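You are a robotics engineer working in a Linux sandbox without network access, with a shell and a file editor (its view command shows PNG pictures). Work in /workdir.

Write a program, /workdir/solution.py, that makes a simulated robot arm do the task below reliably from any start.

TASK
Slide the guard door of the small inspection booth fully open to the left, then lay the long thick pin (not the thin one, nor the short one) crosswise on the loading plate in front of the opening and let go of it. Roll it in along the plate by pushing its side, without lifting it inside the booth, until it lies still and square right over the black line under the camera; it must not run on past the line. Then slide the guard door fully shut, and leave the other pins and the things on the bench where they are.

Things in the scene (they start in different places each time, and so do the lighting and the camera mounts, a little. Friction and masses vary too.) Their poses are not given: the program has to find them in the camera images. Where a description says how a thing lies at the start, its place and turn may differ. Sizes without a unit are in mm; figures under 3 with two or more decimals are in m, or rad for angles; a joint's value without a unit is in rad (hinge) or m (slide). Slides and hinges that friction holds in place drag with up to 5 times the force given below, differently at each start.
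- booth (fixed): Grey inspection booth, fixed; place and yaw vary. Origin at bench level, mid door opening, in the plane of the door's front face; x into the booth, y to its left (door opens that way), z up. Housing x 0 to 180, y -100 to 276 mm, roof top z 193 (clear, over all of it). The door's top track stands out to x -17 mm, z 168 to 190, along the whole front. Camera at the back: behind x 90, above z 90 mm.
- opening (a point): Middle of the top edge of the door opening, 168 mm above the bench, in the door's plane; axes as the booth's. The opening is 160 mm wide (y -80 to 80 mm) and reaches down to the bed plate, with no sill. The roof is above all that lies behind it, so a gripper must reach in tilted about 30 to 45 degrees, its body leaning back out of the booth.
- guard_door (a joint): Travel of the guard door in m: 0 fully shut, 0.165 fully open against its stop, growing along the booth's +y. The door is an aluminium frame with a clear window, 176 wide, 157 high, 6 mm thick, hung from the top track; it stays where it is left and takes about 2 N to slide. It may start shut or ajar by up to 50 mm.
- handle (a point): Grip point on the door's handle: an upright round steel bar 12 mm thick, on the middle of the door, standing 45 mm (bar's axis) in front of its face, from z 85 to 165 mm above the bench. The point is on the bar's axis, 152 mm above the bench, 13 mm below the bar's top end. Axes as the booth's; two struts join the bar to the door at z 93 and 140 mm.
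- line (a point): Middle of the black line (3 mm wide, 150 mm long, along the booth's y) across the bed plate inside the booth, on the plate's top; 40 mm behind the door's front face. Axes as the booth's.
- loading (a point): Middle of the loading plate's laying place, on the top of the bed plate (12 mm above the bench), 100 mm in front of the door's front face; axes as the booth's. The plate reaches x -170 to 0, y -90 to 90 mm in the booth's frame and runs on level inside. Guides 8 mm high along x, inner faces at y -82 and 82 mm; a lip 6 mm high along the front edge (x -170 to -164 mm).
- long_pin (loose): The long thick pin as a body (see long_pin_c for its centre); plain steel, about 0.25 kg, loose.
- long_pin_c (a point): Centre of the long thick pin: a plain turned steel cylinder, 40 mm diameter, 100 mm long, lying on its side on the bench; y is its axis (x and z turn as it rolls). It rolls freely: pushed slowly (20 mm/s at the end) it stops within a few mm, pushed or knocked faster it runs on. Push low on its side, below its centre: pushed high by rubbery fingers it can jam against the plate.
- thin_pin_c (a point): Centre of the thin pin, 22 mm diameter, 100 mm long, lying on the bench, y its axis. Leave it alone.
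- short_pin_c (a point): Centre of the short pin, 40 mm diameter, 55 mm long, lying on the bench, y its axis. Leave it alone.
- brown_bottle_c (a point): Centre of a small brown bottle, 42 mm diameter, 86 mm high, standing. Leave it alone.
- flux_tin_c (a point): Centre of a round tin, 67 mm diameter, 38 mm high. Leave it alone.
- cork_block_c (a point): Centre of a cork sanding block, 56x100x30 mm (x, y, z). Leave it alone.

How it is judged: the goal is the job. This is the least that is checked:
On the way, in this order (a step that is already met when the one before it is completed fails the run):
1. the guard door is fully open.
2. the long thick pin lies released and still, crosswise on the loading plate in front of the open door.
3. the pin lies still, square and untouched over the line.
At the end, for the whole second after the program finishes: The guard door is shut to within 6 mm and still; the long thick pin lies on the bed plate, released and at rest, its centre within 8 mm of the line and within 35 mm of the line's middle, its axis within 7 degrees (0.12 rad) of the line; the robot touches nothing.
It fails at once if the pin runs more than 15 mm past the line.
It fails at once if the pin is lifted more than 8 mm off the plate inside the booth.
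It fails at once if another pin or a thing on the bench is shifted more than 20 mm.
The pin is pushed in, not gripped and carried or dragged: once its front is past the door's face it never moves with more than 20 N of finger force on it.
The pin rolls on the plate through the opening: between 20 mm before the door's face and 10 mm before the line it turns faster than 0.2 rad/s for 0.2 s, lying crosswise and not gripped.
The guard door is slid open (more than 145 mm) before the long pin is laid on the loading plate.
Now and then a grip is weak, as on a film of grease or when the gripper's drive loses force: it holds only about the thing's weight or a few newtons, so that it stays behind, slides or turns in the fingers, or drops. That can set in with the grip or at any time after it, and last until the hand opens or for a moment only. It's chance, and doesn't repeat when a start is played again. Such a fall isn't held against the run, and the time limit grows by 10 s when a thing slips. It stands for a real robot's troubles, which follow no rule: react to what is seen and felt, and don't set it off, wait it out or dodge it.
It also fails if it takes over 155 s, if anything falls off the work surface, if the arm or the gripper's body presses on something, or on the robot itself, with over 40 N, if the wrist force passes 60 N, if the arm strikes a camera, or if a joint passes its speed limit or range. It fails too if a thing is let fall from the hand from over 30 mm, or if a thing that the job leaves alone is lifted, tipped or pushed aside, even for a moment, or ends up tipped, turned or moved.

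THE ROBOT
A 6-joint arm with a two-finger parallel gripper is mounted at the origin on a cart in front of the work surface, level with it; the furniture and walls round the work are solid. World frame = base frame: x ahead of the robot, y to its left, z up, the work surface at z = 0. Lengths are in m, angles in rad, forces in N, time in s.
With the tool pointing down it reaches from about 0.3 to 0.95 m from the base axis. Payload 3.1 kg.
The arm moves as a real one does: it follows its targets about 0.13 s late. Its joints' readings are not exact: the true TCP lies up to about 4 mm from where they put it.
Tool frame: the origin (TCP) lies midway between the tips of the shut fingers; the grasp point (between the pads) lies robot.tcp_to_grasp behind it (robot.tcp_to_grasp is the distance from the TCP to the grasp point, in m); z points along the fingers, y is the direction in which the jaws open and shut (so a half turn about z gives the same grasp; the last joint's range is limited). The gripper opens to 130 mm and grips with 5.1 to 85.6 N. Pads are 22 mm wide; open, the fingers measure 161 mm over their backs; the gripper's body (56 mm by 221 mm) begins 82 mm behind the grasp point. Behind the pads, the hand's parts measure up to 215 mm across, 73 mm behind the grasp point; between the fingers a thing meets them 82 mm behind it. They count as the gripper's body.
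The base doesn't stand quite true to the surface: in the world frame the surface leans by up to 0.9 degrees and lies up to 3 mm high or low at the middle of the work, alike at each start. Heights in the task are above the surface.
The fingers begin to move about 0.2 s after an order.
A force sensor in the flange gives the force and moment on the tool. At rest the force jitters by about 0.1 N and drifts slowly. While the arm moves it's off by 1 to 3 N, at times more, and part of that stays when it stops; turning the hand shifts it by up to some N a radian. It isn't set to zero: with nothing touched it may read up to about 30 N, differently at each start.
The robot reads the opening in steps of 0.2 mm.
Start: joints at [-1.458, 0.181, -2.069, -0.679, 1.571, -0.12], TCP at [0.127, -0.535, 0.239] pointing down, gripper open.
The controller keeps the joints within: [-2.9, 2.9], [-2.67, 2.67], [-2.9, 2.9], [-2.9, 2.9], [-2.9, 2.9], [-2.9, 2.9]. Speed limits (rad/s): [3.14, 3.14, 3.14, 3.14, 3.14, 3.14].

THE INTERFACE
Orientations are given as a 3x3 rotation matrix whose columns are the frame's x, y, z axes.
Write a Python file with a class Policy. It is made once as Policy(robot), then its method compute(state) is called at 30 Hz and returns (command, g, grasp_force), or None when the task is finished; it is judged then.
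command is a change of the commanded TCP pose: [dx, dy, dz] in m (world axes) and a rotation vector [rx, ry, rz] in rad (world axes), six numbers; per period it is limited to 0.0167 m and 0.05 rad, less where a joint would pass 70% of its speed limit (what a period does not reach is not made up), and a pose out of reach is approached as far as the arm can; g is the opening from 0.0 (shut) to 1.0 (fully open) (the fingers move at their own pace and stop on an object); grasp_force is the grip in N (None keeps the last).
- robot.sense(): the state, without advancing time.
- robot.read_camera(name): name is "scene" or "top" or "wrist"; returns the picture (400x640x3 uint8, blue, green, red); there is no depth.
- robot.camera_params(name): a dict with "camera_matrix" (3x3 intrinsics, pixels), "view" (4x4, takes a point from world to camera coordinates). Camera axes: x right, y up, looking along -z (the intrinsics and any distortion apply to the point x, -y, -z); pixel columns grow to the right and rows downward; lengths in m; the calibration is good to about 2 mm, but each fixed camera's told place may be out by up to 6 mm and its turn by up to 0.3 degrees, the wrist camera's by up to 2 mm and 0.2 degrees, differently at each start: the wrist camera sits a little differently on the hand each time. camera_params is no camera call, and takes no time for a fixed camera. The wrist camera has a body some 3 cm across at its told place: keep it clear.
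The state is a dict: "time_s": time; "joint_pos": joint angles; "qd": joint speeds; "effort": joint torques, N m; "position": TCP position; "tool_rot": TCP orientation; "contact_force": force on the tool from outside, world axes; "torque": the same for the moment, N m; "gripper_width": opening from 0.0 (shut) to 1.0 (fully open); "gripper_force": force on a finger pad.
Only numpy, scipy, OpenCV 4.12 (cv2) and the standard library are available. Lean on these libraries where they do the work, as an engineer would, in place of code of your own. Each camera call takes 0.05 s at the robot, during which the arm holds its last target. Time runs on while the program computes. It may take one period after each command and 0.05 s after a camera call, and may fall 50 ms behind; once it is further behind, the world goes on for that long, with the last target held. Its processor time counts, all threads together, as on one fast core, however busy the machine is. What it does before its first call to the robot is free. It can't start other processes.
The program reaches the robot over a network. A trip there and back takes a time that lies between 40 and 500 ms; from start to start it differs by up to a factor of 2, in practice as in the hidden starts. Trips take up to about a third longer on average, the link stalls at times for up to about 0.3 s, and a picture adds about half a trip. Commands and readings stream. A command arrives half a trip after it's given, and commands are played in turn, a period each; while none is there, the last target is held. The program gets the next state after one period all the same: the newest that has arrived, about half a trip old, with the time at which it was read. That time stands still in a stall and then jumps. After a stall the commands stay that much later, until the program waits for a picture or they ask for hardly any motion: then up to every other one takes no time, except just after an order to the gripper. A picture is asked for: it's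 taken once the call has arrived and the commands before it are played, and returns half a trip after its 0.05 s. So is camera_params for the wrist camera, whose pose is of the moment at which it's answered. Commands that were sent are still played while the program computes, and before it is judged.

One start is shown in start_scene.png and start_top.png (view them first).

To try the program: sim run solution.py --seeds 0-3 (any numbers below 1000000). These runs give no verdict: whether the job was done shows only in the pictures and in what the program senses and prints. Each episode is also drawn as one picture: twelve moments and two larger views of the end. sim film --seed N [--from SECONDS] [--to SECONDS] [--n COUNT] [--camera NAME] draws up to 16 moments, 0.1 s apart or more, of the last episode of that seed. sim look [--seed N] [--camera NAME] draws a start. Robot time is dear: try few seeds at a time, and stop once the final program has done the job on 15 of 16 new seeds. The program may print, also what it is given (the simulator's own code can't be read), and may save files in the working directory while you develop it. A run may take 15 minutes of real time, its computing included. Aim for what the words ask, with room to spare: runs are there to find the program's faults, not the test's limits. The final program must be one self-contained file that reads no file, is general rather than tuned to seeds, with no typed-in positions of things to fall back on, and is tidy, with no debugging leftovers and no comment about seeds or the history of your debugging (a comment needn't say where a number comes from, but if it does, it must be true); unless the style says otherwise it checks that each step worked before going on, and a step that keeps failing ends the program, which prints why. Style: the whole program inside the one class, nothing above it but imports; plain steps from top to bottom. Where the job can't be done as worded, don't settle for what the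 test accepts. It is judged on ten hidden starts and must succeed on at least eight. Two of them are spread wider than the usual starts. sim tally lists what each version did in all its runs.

View /workdir/start_scene.png

View /workdir/start_top.png

```bash
cd /workdir; ls -la; sim --help; sim run --help; sim look --help; sim film --help; nproc; python3 -c "import cv2,scipy,numpy;print(cv2.__version__,scipy.__version__,numpy.__version__)"
```

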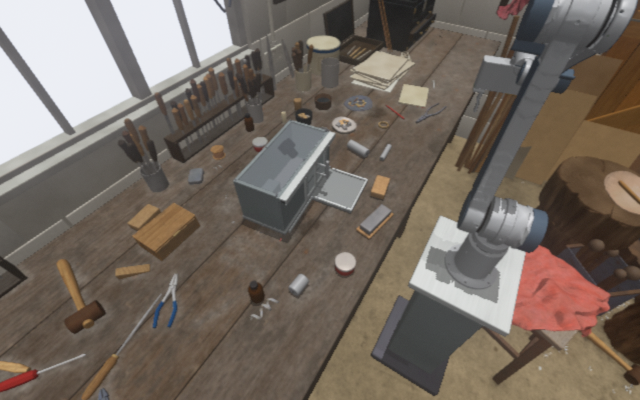

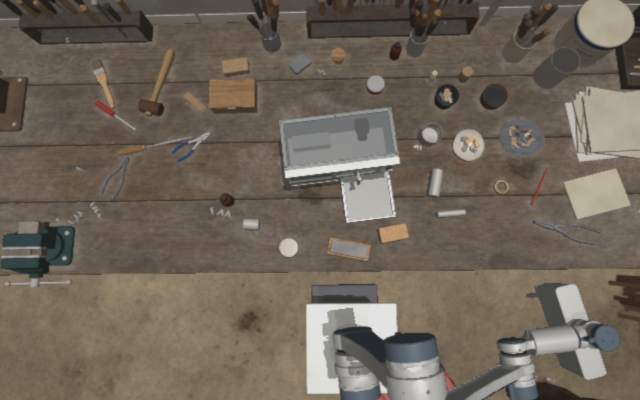

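```text
total 664
drwxr-xr-x  3 agent agent   4096 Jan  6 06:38 .
drwxr-xr-x 23 root  root    4096 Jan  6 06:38 ..
drwxr-xr-x  2 agent agent   4096 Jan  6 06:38 pics
-rw-r--r--  1 agent agent 360161 Jan  1  1970 start_scene.png
-rw-r--r--  1 agent agent 304268 Jan  1  1970 start_top.png
usage: sim [-h] {run,look,film,tally} ...

positional arguments:
  {run,look,film,tally}

options:
  -h, --help            show this help message and exit
usage: sim run [-h] [--seeds SEEDS] [--film] program

positional arguments:
  program

options:
  -h, --help     show this help message and exit
  --seeds SEEDS
  --film
usage: sim look [-h] [--seed SEED] [--camera CAMERA]

options:
  -h, --help       show this help message and exit
  --seed SEED
  --camera CAMERA
usage: sim film [-h] [--seed SEED] [--from START] [--to STOP] [--n N]
                [--camera CAMERA]

options:
  -h, --help       show this help message and exit
  --seed SEED
  --from START
  --to STOP
  --n N
  --camera CAMERA
4
4.12.0 1.16.1 2.3.5
```

```bash
cd /workdir; for s in 1 2 3 4 5 6; do sim look --seed $s --camera top; done; sim look --seed 1 --camera wrist; ls pics; sim tally
```

```text
picture: /workdir/pics/look_1.png
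picture: /workdir/pics/look_2.png
picture: /workdir/pics/look_3.png
picture: /workdir/pics/look_4.png
picture: /workdir/pics/look_5.png
picture: /workdir/pics/look_6.png
picture: /workdir/pics/look_7.png
look_1.png
look_2.png
look_3.png
look_4.png
look_5.png
look_6.png
look_7.png
no runs yet
```

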